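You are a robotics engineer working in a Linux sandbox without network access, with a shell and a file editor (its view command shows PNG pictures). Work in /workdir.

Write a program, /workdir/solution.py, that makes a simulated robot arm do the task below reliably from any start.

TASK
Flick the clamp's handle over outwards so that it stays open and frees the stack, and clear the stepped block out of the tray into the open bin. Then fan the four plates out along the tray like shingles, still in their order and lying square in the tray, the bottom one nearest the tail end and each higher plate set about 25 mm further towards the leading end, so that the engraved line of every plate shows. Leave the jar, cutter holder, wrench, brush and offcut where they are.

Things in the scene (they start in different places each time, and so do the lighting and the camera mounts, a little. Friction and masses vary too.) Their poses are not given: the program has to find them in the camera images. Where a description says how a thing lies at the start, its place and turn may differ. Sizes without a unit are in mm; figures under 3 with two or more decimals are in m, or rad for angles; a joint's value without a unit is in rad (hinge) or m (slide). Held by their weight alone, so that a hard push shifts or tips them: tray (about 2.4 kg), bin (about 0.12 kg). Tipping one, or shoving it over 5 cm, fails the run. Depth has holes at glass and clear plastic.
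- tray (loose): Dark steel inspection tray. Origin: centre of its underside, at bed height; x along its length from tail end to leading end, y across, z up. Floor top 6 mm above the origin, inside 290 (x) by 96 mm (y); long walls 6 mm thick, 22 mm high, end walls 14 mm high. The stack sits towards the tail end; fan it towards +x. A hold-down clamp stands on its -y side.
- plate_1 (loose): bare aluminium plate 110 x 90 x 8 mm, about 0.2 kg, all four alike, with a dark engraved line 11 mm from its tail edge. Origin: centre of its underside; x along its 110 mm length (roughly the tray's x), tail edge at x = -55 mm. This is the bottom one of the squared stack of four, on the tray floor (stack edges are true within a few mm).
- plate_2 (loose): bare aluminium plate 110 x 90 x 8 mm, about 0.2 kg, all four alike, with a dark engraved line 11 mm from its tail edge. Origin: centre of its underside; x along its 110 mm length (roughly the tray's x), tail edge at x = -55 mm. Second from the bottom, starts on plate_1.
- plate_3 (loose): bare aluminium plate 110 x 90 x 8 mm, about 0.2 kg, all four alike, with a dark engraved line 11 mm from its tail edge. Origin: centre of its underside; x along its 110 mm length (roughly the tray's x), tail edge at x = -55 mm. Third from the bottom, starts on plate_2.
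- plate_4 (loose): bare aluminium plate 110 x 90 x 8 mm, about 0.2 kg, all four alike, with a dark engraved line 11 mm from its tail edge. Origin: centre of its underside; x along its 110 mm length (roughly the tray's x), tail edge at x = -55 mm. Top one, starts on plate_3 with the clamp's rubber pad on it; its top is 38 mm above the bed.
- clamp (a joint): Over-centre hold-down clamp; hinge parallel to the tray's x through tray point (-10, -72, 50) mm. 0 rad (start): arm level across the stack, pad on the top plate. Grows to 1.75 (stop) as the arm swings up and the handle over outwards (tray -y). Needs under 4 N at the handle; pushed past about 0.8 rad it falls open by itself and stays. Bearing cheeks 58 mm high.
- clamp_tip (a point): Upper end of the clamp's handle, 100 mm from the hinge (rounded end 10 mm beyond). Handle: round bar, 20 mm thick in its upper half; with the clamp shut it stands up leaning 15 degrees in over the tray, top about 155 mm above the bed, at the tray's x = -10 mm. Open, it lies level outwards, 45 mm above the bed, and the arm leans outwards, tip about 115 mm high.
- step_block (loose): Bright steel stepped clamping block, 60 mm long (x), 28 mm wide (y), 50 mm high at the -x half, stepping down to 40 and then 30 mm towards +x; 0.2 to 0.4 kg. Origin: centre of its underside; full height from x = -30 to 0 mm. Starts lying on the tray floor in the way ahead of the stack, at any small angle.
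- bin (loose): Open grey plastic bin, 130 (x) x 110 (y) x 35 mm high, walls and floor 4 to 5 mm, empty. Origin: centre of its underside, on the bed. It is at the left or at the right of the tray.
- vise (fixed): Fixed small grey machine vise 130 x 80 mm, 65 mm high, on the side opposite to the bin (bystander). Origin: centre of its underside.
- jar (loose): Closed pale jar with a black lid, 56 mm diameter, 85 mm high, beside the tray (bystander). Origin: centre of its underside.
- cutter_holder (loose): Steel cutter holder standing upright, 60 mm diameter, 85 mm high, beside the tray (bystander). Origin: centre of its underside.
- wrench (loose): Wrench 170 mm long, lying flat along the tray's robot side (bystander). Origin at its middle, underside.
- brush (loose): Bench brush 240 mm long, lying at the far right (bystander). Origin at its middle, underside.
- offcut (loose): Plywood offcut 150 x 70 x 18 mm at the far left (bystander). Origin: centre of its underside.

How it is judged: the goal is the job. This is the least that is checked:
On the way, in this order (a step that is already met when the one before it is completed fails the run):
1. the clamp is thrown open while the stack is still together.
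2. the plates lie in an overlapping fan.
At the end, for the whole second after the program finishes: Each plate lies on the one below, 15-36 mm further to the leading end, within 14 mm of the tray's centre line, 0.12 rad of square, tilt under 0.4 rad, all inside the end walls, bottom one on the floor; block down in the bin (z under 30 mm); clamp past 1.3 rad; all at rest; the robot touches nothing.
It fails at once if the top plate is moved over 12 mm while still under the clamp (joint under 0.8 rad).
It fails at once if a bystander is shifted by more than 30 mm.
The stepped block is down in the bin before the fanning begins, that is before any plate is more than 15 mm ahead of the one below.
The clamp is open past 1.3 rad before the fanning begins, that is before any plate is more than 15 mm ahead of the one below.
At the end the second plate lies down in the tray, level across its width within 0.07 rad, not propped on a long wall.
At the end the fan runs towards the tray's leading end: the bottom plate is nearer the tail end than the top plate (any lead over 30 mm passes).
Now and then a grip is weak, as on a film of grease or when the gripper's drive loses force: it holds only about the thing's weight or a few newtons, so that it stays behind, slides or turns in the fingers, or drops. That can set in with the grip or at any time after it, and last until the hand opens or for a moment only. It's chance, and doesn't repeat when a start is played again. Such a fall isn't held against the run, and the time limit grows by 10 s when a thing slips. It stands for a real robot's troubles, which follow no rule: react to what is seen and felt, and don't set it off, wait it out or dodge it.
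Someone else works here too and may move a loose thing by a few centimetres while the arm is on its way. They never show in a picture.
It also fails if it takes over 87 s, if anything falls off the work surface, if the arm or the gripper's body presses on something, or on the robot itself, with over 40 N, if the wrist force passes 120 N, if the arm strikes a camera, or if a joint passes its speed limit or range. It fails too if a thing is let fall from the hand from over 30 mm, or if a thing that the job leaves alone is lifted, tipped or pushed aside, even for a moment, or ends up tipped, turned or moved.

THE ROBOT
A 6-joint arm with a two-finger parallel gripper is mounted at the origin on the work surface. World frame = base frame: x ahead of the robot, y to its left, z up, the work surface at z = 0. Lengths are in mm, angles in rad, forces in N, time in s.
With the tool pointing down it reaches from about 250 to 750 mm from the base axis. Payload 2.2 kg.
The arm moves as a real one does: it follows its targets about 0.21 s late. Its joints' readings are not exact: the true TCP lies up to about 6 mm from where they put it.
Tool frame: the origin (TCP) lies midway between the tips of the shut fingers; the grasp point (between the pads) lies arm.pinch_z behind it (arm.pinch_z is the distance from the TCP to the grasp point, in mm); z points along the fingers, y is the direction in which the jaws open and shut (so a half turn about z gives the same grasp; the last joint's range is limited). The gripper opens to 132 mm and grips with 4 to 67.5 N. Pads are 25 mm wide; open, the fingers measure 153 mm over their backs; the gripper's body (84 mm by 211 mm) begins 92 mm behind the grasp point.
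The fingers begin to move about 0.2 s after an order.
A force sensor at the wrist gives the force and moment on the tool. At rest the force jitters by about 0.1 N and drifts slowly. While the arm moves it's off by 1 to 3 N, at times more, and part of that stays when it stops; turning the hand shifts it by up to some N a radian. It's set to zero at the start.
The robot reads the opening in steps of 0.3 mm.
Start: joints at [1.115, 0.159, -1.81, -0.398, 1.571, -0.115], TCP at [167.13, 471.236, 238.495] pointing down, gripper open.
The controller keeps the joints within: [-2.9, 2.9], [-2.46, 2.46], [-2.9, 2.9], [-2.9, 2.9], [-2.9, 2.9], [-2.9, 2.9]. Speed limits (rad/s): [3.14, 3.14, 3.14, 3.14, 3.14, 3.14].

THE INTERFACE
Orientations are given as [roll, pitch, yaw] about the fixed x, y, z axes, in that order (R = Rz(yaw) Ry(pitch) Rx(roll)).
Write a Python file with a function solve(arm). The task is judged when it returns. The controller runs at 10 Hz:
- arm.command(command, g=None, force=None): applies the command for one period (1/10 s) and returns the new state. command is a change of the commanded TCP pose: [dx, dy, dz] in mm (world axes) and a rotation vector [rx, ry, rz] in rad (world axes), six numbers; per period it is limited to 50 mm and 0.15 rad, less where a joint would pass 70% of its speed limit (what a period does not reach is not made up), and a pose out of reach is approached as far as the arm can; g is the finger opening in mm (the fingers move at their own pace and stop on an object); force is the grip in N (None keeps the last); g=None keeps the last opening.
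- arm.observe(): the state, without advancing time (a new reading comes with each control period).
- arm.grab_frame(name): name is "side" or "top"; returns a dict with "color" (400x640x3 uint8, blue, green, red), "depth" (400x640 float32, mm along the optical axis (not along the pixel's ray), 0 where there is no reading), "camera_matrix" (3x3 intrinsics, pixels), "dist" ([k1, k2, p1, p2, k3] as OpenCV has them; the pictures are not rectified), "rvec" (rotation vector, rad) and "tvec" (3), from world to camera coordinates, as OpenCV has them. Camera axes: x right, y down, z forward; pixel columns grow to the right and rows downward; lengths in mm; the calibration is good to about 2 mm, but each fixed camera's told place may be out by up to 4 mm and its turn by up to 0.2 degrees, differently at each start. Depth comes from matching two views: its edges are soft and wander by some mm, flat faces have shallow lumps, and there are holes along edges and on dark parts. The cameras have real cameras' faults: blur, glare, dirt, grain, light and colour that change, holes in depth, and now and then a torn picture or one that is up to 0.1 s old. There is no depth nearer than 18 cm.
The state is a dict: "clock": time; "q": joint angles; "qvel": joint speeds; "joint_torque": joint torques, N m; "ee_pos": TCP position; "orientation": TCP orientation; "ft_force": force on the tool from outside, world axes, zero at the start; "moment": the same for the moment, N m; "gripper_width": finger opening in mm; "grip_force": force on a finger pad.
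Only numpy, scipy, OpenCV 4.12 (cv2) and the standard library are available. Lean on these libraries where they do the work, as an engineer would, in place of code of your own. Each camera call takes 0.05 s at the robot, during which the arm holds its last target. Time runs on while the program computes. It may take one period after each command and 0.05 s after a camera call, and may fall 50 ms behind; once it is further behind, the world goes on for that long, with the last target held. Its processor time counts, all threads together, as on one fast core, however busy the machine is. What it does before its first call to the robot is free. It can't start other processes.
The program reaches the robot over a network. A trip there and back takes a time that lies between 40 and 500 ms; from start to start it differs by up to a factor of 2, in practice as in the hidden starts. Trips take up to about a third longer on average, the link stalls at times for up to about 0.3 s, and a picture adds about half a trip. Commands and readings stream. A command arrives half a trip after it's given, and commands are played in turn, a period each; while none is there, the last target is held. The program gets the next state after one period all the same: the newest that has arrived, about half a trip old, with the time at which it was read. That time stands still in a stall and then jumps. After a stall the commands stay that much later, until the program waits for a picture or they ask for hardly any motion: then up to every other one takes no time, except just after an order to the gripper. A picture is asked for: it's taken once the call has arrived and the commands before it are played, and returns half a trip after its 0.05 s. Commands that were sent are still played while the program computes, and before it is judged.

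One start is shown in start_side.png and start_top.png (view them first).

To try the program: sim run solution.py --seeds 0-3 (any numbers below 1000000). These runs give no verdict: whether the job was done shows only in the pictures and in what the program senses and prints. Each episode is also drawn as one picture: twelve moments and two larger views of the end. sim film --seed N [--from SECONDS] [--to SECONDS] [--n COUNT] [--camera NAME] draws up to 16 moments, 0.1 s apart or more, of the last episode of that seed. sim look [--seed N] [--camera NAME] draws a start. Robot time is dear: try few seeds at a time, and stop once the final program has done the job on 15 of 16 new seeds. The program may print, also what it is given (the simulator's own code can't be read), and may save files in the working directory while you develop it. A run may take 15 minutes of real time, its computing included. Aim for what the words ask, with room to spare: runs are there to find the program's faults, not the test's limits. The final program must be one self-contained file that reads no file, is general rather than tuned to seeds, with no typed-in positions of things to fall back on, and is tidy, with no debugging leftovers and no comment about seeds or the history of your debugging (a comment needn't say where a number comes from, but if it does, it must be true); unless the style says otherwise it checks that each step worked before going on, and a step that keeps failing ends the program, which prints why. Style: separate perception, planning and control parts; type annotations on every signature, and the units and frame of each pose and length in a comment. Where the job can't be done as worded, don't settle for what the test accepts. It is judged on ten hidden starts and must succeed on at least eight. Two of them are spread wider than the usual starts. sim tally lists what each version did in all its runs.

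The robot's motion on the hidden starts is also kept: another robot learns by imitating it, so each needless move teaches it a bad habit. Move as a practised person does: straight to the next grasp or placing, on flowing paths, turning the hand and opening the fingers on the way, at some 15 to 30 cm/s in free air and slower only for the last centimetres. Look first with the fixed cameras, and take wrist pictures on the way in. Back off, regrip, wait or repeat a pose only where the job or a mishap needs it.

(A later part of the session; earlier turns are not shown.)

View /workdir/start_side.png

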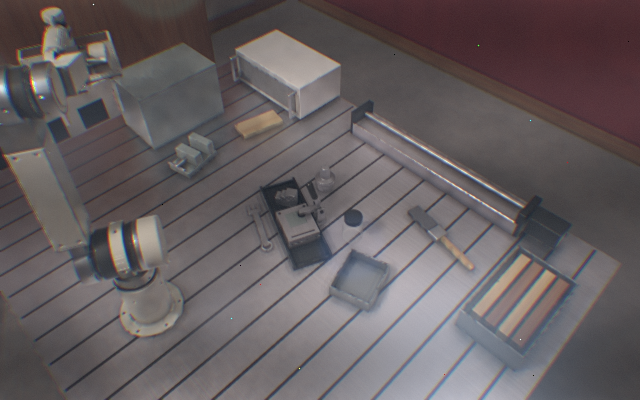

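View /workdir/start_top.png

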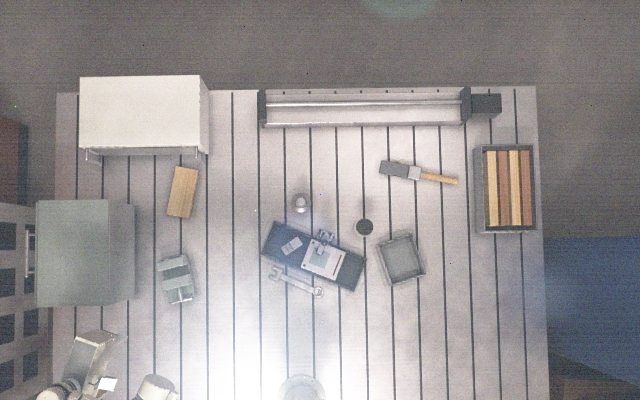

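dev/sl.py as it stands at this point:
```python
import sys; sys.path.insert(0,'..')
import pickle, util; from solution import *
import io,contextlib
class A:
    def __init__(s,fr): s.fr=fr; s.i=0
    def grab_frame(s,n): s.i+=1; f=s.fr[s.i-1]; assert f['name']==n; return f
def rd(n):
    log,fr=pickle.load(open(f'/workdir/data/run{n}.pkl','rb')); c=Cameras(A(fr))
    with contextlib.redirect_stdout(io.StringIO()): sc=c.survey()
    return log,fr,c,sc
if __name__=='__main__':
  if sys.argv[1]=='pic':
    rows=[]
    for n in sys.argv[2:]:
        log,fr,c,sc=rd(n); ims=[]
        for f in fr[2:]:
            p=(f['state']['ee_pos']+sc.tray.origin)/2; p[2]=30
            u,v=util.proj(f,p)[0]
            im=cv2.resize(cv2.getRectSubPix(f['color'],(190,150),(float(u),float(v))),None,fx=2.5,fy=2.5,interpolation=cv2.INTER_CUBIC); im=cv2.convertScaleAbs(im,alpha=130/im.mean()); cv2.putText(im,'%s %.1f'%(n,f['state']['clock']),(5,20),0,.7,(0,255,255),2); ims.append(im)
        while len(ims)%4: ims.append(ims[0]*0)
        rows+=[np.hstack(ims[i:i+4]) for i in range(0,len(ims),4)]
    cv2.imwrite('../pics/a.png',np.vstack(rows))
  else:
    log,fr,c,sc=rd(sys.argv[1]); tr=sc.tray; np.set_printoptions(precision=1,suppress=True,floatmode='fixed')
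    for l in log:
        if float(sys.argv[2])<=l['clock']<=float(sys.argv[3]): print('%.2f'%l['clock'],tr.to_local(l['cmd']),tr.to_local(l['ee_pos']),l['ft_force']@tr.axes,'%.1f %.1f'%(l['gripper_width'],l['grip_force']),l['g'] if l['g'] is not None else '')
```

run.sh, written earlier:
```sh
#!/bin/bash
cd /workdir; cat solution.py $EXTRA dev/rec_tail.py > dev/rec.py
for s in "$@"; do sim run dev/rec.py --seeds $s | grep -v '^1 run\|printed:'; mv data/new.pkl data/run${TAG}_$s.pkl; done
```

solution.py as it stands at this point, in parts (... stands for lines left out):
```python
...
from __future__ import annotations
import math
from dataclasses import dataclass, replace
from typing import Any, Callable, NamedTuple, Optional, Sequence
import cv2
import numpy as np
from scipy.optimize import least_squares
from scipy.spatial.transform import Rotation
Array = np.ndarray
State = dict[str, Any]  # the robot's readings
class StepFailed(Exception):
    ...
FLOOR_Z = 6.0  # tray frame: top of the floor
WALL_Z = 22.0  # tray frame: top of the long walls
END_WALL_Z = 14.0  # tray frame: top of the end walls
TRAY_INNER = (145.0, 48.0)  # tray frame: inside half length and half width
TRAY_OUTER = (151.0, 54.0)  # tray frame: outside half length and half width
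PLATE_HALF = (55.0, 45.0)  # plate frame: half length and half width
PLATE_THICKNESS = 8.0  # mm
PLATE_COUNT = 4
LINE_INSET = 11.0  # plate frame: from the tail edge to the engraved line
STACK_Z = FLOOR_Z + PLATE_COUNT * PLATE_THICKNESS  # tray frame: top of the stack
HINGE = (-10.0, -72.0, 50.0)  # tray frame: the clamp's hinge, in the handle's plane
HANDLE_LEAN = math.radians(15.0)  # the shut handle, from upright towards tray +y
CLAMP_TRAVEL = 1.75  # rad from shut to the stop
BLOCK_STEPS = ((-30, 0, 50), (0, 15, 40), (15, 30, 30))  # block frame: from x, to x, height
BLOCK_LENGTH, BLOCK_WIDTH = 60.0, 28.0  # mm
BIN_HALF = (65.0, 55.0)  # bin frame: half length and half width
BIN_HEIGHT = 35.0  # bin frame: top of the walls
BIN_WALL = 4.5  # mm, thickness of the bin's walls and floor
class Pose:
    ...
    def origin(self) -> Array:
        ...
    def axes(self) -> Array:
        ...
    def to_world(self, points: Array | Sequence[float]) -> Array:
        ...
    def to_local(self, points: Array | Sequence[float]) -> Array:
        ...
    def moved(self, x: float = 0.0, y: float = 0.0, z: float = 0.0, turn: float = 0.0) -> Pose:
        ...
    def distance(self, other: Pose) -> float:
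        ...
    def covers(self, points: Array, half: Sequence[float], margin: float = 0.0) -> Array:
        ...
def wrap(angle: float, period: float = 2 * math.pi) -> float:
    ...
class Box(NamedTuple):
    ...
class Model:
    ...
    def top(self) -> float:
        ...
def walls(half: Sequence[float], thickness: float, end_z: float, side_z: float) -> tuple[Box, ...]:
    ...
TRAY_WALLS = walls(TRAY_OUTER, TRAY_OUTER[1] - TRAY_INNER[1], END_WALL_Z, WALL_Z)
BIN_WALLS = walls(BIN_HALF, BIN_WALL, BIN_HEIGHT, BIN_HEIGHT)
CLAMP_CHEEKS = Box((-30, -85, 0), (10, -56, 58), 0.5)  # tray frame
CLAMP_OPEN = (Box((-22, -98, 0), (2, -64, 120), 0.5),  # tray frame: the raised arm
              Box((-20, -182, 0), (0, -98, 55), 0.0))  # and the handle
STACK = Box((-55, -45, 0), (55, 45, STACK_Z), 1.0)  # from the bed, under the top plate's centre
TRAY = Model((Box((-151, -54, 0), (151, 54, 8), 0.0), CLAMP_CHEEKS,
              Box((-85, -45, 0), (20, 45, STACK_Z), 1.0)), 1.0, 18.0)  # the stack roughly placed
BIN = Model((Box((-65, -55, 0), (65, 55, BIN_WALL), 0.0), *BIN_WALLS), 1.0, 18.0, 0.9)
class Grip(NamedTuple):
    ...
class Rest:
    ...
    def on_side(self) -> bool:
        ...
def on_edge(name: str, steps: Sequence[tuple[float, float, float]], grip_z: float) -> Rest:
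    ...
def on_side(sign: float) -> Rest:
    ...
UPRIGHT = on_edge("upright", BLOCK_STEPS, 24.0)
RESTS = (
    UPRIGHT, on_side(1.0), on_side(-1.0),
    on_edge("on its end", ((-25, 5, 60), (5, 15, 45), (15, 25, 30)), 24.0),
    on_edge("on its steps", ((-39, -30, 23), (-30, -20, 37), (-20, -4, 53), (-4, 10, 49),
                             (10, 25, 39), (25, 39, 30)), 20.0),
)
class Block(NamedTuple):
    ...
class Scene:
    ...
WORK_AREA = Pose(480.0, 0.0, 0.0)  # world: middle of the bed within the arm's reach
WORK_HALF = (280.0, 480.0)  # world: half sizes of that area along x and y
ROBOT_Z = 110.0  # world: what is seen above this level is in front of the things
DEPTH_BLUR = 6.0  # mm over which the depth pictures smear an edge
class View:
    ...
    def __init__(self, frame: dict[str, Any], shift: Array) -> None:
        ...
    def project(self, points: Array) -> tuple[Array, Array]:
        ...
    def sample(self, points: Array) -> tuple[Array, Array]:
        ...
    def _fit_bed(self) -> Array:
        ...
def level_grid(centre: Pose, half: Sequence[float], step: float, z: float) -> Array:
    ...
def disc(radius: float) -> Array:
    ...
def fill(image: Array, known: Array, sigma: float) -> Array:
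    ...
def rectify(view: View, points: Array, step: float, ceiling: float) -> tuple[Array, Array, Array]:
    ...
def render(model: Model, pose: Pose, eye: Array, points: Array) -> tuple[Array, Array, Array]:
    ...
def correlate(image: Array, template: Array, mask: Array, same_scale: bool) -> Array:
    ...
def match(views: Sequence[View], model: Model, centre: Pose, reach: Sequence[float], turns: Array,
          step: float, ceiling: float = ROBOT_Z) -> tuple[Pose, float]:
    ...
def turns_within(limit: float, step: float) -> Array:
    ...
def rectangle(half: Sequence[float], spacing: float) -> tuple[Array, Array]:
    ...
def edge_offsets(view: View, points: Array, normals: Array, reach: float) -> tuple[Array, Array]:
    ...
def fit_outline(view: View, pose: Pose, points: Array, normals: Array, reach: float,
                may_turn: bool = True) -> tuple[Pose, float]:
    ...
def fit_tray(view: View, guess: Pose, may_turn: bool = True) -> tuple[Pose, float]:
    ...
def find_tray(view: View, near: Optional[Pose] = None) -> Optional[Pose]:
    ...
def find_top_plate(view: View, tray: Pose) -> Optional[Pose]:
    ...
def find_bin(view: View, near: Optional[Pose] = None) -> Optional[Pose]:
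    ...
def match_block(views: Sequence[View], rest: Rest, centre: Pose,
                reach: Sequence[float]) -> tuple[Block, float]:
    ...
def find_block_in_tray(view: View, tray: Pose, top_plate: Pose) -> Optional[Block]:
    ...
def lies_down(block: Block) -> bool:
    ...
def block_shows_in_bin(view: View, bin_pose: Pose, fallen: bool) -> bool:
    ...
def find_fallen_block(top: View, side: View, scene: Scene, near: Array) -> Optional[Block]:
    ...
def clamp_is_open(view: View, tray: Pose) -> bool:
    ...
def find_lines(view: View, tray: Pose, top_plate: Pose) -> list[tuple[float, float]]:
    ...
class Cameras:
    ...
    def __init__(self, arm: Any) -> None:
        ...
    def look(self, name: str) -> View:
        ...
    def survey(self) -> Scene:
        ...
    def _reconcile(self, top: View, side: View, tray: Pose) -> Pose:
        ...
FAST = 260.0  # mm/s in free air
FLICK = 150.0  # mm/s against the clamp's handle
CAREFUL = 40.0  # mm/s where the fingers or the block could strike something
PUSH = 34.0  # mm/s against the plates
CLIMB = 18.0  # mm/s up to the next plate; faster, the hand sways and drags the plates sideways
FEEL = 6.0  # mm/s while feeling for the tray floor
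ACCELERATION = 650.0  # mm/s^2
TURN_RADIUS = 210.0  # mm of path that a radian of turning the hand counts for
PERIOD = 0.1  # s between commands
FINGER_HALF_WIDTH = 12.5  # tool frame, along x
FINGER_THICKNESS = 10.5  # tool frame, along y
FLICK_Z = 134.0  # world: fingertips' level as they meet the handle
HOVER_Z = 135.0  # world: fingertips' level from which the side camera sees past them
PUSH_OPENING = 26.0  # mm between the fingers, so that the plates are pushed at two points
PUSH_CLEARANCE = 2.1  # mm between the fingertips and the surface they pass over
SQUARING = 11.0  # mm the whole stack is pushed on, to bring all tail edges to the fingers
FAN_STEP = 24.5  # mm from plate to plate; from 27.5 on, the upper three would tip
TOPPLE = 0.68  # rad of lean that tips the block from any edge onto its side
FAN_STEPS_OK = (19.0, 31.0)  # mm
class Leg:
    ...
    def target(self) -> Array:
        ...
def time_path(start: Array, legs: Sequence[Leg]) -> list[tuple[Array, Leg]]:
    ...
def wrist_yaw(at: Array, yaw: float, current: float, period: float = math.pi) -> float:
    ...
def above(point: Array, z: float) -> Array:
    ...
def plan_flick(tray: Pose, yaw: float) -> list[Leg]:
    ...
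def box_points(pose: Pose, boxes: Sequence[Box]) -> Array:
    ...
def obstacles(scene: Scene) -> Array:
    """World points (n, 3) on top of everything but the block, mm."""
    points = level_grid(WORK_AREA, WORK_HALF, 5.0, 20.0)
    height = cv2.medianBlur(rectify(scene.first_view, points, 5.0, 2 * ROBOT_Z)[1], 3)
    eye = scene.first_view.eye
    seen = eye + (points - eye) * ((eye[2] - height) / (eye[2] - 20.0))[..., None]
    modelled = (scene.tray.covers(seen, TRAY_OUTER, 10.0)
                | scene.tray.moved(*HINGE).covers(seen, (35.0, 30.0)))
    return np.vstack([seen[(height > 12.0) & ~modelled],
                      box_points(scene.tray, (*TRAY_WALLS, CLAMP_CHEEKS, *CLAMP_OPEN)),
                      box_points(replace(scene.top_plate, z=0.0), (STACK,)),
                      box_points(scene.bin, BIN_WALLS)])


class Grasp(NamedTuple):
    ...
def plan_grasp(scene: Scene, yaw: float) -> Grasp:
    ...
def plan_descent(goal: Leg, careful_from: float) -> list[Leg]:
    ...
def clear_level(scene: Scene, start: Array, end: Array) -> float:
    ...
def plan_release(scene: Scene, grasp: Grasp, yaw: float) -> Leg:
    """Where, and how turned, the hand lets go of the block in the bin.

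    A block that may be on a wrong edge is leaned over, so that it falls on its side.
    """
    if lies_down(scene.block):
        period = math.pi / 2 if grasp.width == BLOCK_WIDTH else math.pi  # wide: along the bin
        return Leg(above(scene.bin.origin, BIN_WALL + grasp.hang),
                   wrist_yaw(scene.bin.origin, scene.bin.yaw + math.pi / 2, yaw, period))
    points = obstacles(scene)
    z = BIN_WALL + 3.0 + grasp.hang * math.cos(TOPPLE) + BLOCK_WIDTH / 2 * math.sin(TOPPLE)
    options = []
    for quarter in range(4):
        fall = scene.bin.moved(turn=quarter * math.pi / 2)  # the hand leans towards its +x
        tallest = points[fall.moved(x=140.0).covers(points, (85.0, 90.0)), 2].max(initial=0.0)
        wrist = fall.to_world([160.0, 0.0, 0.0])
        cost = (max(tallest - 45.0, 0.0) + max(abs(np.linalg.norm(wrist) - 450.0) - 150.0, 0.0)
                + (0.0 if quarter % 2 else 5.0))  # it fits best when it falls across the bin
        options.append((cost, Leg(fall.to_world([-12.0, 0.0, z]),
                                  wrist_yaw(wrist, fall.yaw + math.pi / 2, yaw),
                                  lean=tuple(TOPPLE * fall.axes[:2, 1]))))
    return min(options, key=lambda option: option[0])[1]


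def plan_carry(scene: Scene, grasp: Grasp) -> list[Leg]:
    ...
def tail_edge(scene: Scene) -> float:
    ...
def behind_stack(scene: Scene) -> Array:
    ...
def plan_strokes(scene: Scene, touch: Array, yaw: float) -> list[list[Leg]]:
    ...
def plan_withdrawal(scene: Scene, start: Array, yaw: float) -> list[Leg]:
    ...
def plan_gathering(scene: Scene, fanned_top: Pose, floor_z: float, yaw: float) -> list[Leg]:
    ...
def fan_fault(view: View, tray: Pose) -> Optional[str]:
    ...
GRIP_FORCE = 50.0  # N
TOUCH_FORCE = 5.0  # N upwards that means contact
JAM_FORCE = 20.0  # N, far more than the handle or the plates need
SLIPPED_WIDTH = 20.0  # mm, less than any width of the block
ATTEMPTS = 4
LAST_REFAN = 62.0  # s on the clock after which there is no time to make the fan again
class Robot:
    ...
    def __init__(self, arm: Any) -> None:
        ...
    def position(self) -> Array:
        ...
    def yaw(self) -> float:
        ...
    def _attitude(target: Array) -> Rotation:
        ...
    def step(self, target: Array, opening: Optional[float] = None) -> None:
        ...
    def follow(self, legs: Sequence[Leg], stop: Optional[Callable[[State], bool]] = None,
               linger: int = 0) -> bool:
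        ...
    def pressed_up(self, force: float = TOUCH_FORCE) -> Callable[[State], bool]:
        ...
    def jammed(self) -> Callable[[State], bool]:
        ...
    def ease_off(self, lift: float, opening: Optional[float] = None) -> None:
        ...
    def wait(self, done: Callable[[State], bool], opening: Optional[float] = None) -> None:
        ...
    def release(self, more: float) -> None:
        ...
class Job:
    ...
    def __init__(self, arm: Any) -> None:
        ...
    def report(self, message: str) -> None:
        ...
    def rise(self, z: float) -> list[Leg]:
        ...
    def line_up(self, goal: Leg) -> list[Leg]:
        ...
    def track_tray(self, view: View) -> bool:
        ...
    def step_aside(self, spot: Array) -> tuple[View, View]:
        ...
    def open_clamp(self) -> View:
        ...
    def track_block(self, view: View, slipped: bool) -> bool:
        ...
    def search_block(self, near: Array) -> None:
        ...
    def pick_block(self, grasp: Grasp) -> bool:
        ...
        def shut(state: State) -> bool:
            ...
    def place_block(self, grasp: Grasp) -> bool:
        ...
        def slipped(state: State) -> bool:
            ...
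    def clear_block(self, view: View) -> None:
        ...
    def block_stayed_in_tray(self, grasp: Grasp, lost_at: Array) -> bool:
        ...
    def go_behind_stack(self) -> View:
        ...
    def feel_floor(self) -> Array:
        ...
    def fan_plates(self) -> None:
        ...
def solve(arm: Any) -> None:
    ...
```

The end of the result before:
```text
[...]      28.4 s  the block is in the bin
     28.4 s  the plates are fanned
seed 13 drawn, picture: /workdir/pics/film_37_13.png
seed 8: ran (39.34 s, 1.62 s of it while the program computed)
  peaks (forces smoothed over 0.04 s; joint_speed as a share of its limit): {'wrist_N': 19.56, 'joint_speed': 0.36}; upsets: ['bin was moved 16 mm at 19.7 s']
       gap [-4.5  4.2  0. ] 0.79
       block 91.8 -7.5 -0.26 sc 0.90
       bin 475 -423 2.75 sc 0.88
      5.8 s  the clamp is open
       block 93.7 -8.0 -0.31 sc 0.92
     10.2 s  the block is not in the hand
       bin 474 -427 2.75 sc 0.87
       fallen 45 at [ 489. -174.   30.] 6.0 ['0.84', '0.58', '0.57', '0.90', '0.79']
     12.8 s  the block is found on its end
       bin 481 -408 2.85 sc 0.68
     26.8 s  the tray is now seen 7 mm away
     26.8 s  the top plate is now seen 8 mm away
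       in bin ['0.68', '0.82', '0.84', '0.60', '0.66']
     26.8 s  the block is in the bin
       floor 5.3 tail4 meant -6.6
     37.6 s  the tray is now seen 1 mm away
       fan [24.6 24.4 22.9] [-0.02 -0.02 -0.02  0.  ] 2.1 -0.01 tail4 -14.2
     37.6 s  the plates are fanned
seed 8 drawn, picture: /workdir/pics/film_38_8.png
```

```bash
cd /workdir; python3 - <<'E'
s=open('solution.py').read()
def rep(a,b):
    global s
    assert s.count(a)==1,a
    s=s.replace(a,b)
rep("points = level_grid(WORK_AREA, WORK_HALF, 5.0, 20.0)","points = level_grid(WORK_AREA, np.add(WORK_HALF, (60.0, 220.0)), 5.0, 20.0)")
rep('''        tallest = points[fall.moved(x=140.0).covers(points, (85.0, 90.0)), 2].max(initial=0.0)
        wrist = fall.to_world([160.0, 0.0, 0.0])
        cost = (max(tallest - 45.0, 0.0) + max(abs(np.linalg.norm(wrist) - 450.0) - 150.0, 0.0)
''','''        under = fall.to_local(points[fall.moved(x=180.0).covers(points, (125.0, 90.0))])
        headroom = 45.0 + np.maximum(under[:, 0] - 180.0, 0.0)  # below the leaning hand, mm
        wrist = fall.to_world([160.0, 0.0, 0.0])
        cost = (3.0 * (under[:, 2] - headroom).max(initial=0.0)
                + max(abs(np.linalg.norm(wrist) - 450.0) - 150.0, 0.0)  # an awkward reach
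                + 0.3 * max(abs(wrist[1]) - abs(fall.y), 0.0)  # towards the furniture at the sides
''')
open('solution.py','w').write(s)
E
cd dev; cat > t7.py <<'E'
from sl import *
for s in range(16):
    fr=util.load(s); c=Cameras(A(fr))
    with contextlib.redirect_stdout(io.StringIO()): sc=c.survey()
    g=plan_grasp(sc,sc.tray.yaw); z=plan_carry(sc,g)[0].to[2]; sc.block=sc.block._replace(fallen=True); l=plan_release(sc,g,g.yaw)
    d=Rotation.from_rotvec([*l.lean,0]).apply([0,0,1])[:2]; d/=np.linalg.norm(d)
    P=obstacles(sc); f=Pose(sc.bin.x,sc.bin.y,math.atan2(d[1],d[0])); u=f.to_local(P[f.moved(x=180).covers(P,(125,90))])
    print(s,sc.bin.origin.round(),d.round(1),'intrusion %.0f'%(u[:,2]-45-np.maximum(u[:,0]-180,0)).max(initial=-99),z, clear_level(sc,sc.bin.origin,behind_stack(sc)))
E
python3 t7.py; cd ..; export EXTRA=dev/drop.py TAG=d
echo 150 0 > dev/dropcfg; dev/run.sh 12; echo 105 1 > dev/dropcfg; dev/run.sh 11;  echo -25 0 > dev/dropcfg; dev/run.sh 14
```

View /workdir/pics/film_38_8.png

```text
0 [ 445. -327.    0.] [0.1 1. ] intrusion -10 90.0 38.0
1 [309. 371.   0.] [-0.3 -1. ] intrusion -10 87.0 38.0
2 [483. 330.   0.] [-0. -1.] intrusion -10 90.0 38.0
3 [441. 305.   0.] [-0.3 -1. ] intrusion -10 87.0 38.0
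4 [408. 366.   0.] [-0.3 -1. ] intrusion -10 90.0 38.0
5 [ 359. -309.    0.] [-0.1  1. ] intrusion -10 90.0 38.0
6 [360. 288.   0.] [-0.1 -1. ] intrusion -10 90.0 38.0
7 [354. 234.   0.] [-0.2 -1. ] intrusion -10 87.0 38.0
8 [ 475. -423.    0.] [0.4 0.9] intrusion -10 90.0 38.0
9 [449. 375.   0.] [-0.1 -1. ] intrusion -10 87.0 38.0
10 [ 351. -245.    0.] [-0.1  1. ] intrusion -10 90.0 38.0
11 [ 352. -380.    0.] [0.2 1. ] intrusion -10 90.0 38.0
12 [322. 316.   0.] [ 0.1 -1. ] intrusion -10 87.0 38.0
13 [451. 267.   0.] [ 0.3 -0.9] intrusion -10 87.0 38.0
14 [388. 382.   0.] [ 0.2 -1. ] intrusion -10 87.0 38.0
15 [ 471. -271.    0.] [0.1 1. ] intrusion -10 90.0 38.0
seed 12: ran (26.74 s, 1.56 s of it while the program computed)
  peaks (forces smoothed over 0.04 s; joint_speed as a share of its limit): {'wrist_N': 5.24, 'joint_speed': 0.54}
       gap [0.  7.9 0. ] 0.79
       block 86.8 11.0 0.47 sc 0.94
       bin 322 316 0.12 sc 0.80
      5.2 s  the clamp is open
       block 85.8 8.7 0.62 sc 0.85
      9.4 s  the block is not in the hand
       bin 321 320 0.02 sc 0.64
       fallen 34 at [415. 272.  30.] 0.0 ['0.90', '0.76', '0.76', '0.80', '0.84']
     11.8 s  the block is found upright
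       bin 313 307 -0.08 sc 0.59
       in bin ['0.77', '0.88', '0.82', '0.69', '0.78']
     24.7 s  the block is in the bin
     24.7 s  the plates are fanned
seed 12 drawn, picture: /workdir/pics/film_39_12.png
seed 11: ran (40.88 s, 1.56 s of it while the program computed)
  peaks (forces smoothed over 0.04 s; joint_speed as a share of its limit): {'wrist_N': 24.06, 'joint_speed': 0.37}
       gap [ 4.5 -5.8  0. ] 0.7
       block 93.2 -4.0 0.00 sc 0.86
       bin 352 -380 2.95 sc 0.85
      5.6 s  the clamp is open
       block 95.2 -6.0 0.05 sc 0.89
      9.7 s  the block is not in the hand
       bin 352 -377 2.95 sc 0.82
       fallen 39 at [ 438. -122.   30.] 38.0 ['0.84', '0.67', '0.65', '0.88', '0.81']
     12.2 s  the block is found on its end
       bin 352 -380 2.85 sc 0.68
       in bin ['0.67', '0.75', '0.76', '0.57', '0.65']
     25.2 s  the block is in the bin
       floor 5.5 tail4 meant -12.0
       fan [24.3 23.5] [ 0.   -0.02  0.  ] -0.1 -0.01 tail4 -18.5
       bin 352 -380 2.95 sc 0.52
       fan [24.6 24.5 23.3] [-0.02  0.    0.    0.  ] -0.1 -0.01 tail4 -18.5
     38.9 s  the plates are fanned
seed 11 drawn, picture: /workdir/pics/film_40_11.png
seed 14: ran (18.68 s, 1.18 s of it while the program computed)
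  peaks (forces smoothed over 0.04 s; joint_speed as a share of its limit): {'wrist_N': 5.69, 'joint_speed': 0.31}
       gap [-5.2  1.3  0. ] 0.73
       block 83.9 9.9 -0.11 sc 0.92
       bin 388 382 0.20 sc 0.77
      5.4 s  the clamp is open
       block 81.4 8.0 -0.10 sc 0.88
       bin 391 386 0.20 sc 0.47
      9.9 s  the block is not in the hand
       bin 387 386 0.20 sc 0.55
       fallen 29 at [416. 380.  30.] 4.5 ['0.62', '0.79', '0.77', '0.56', '0.64']
     12.4 s  the block is found on its side
     16.8 s  the block is in the bin
     16.8 s  the plates are fanned
seed 14 drawn, picture: /workdir/pics/film_41_14.png
```

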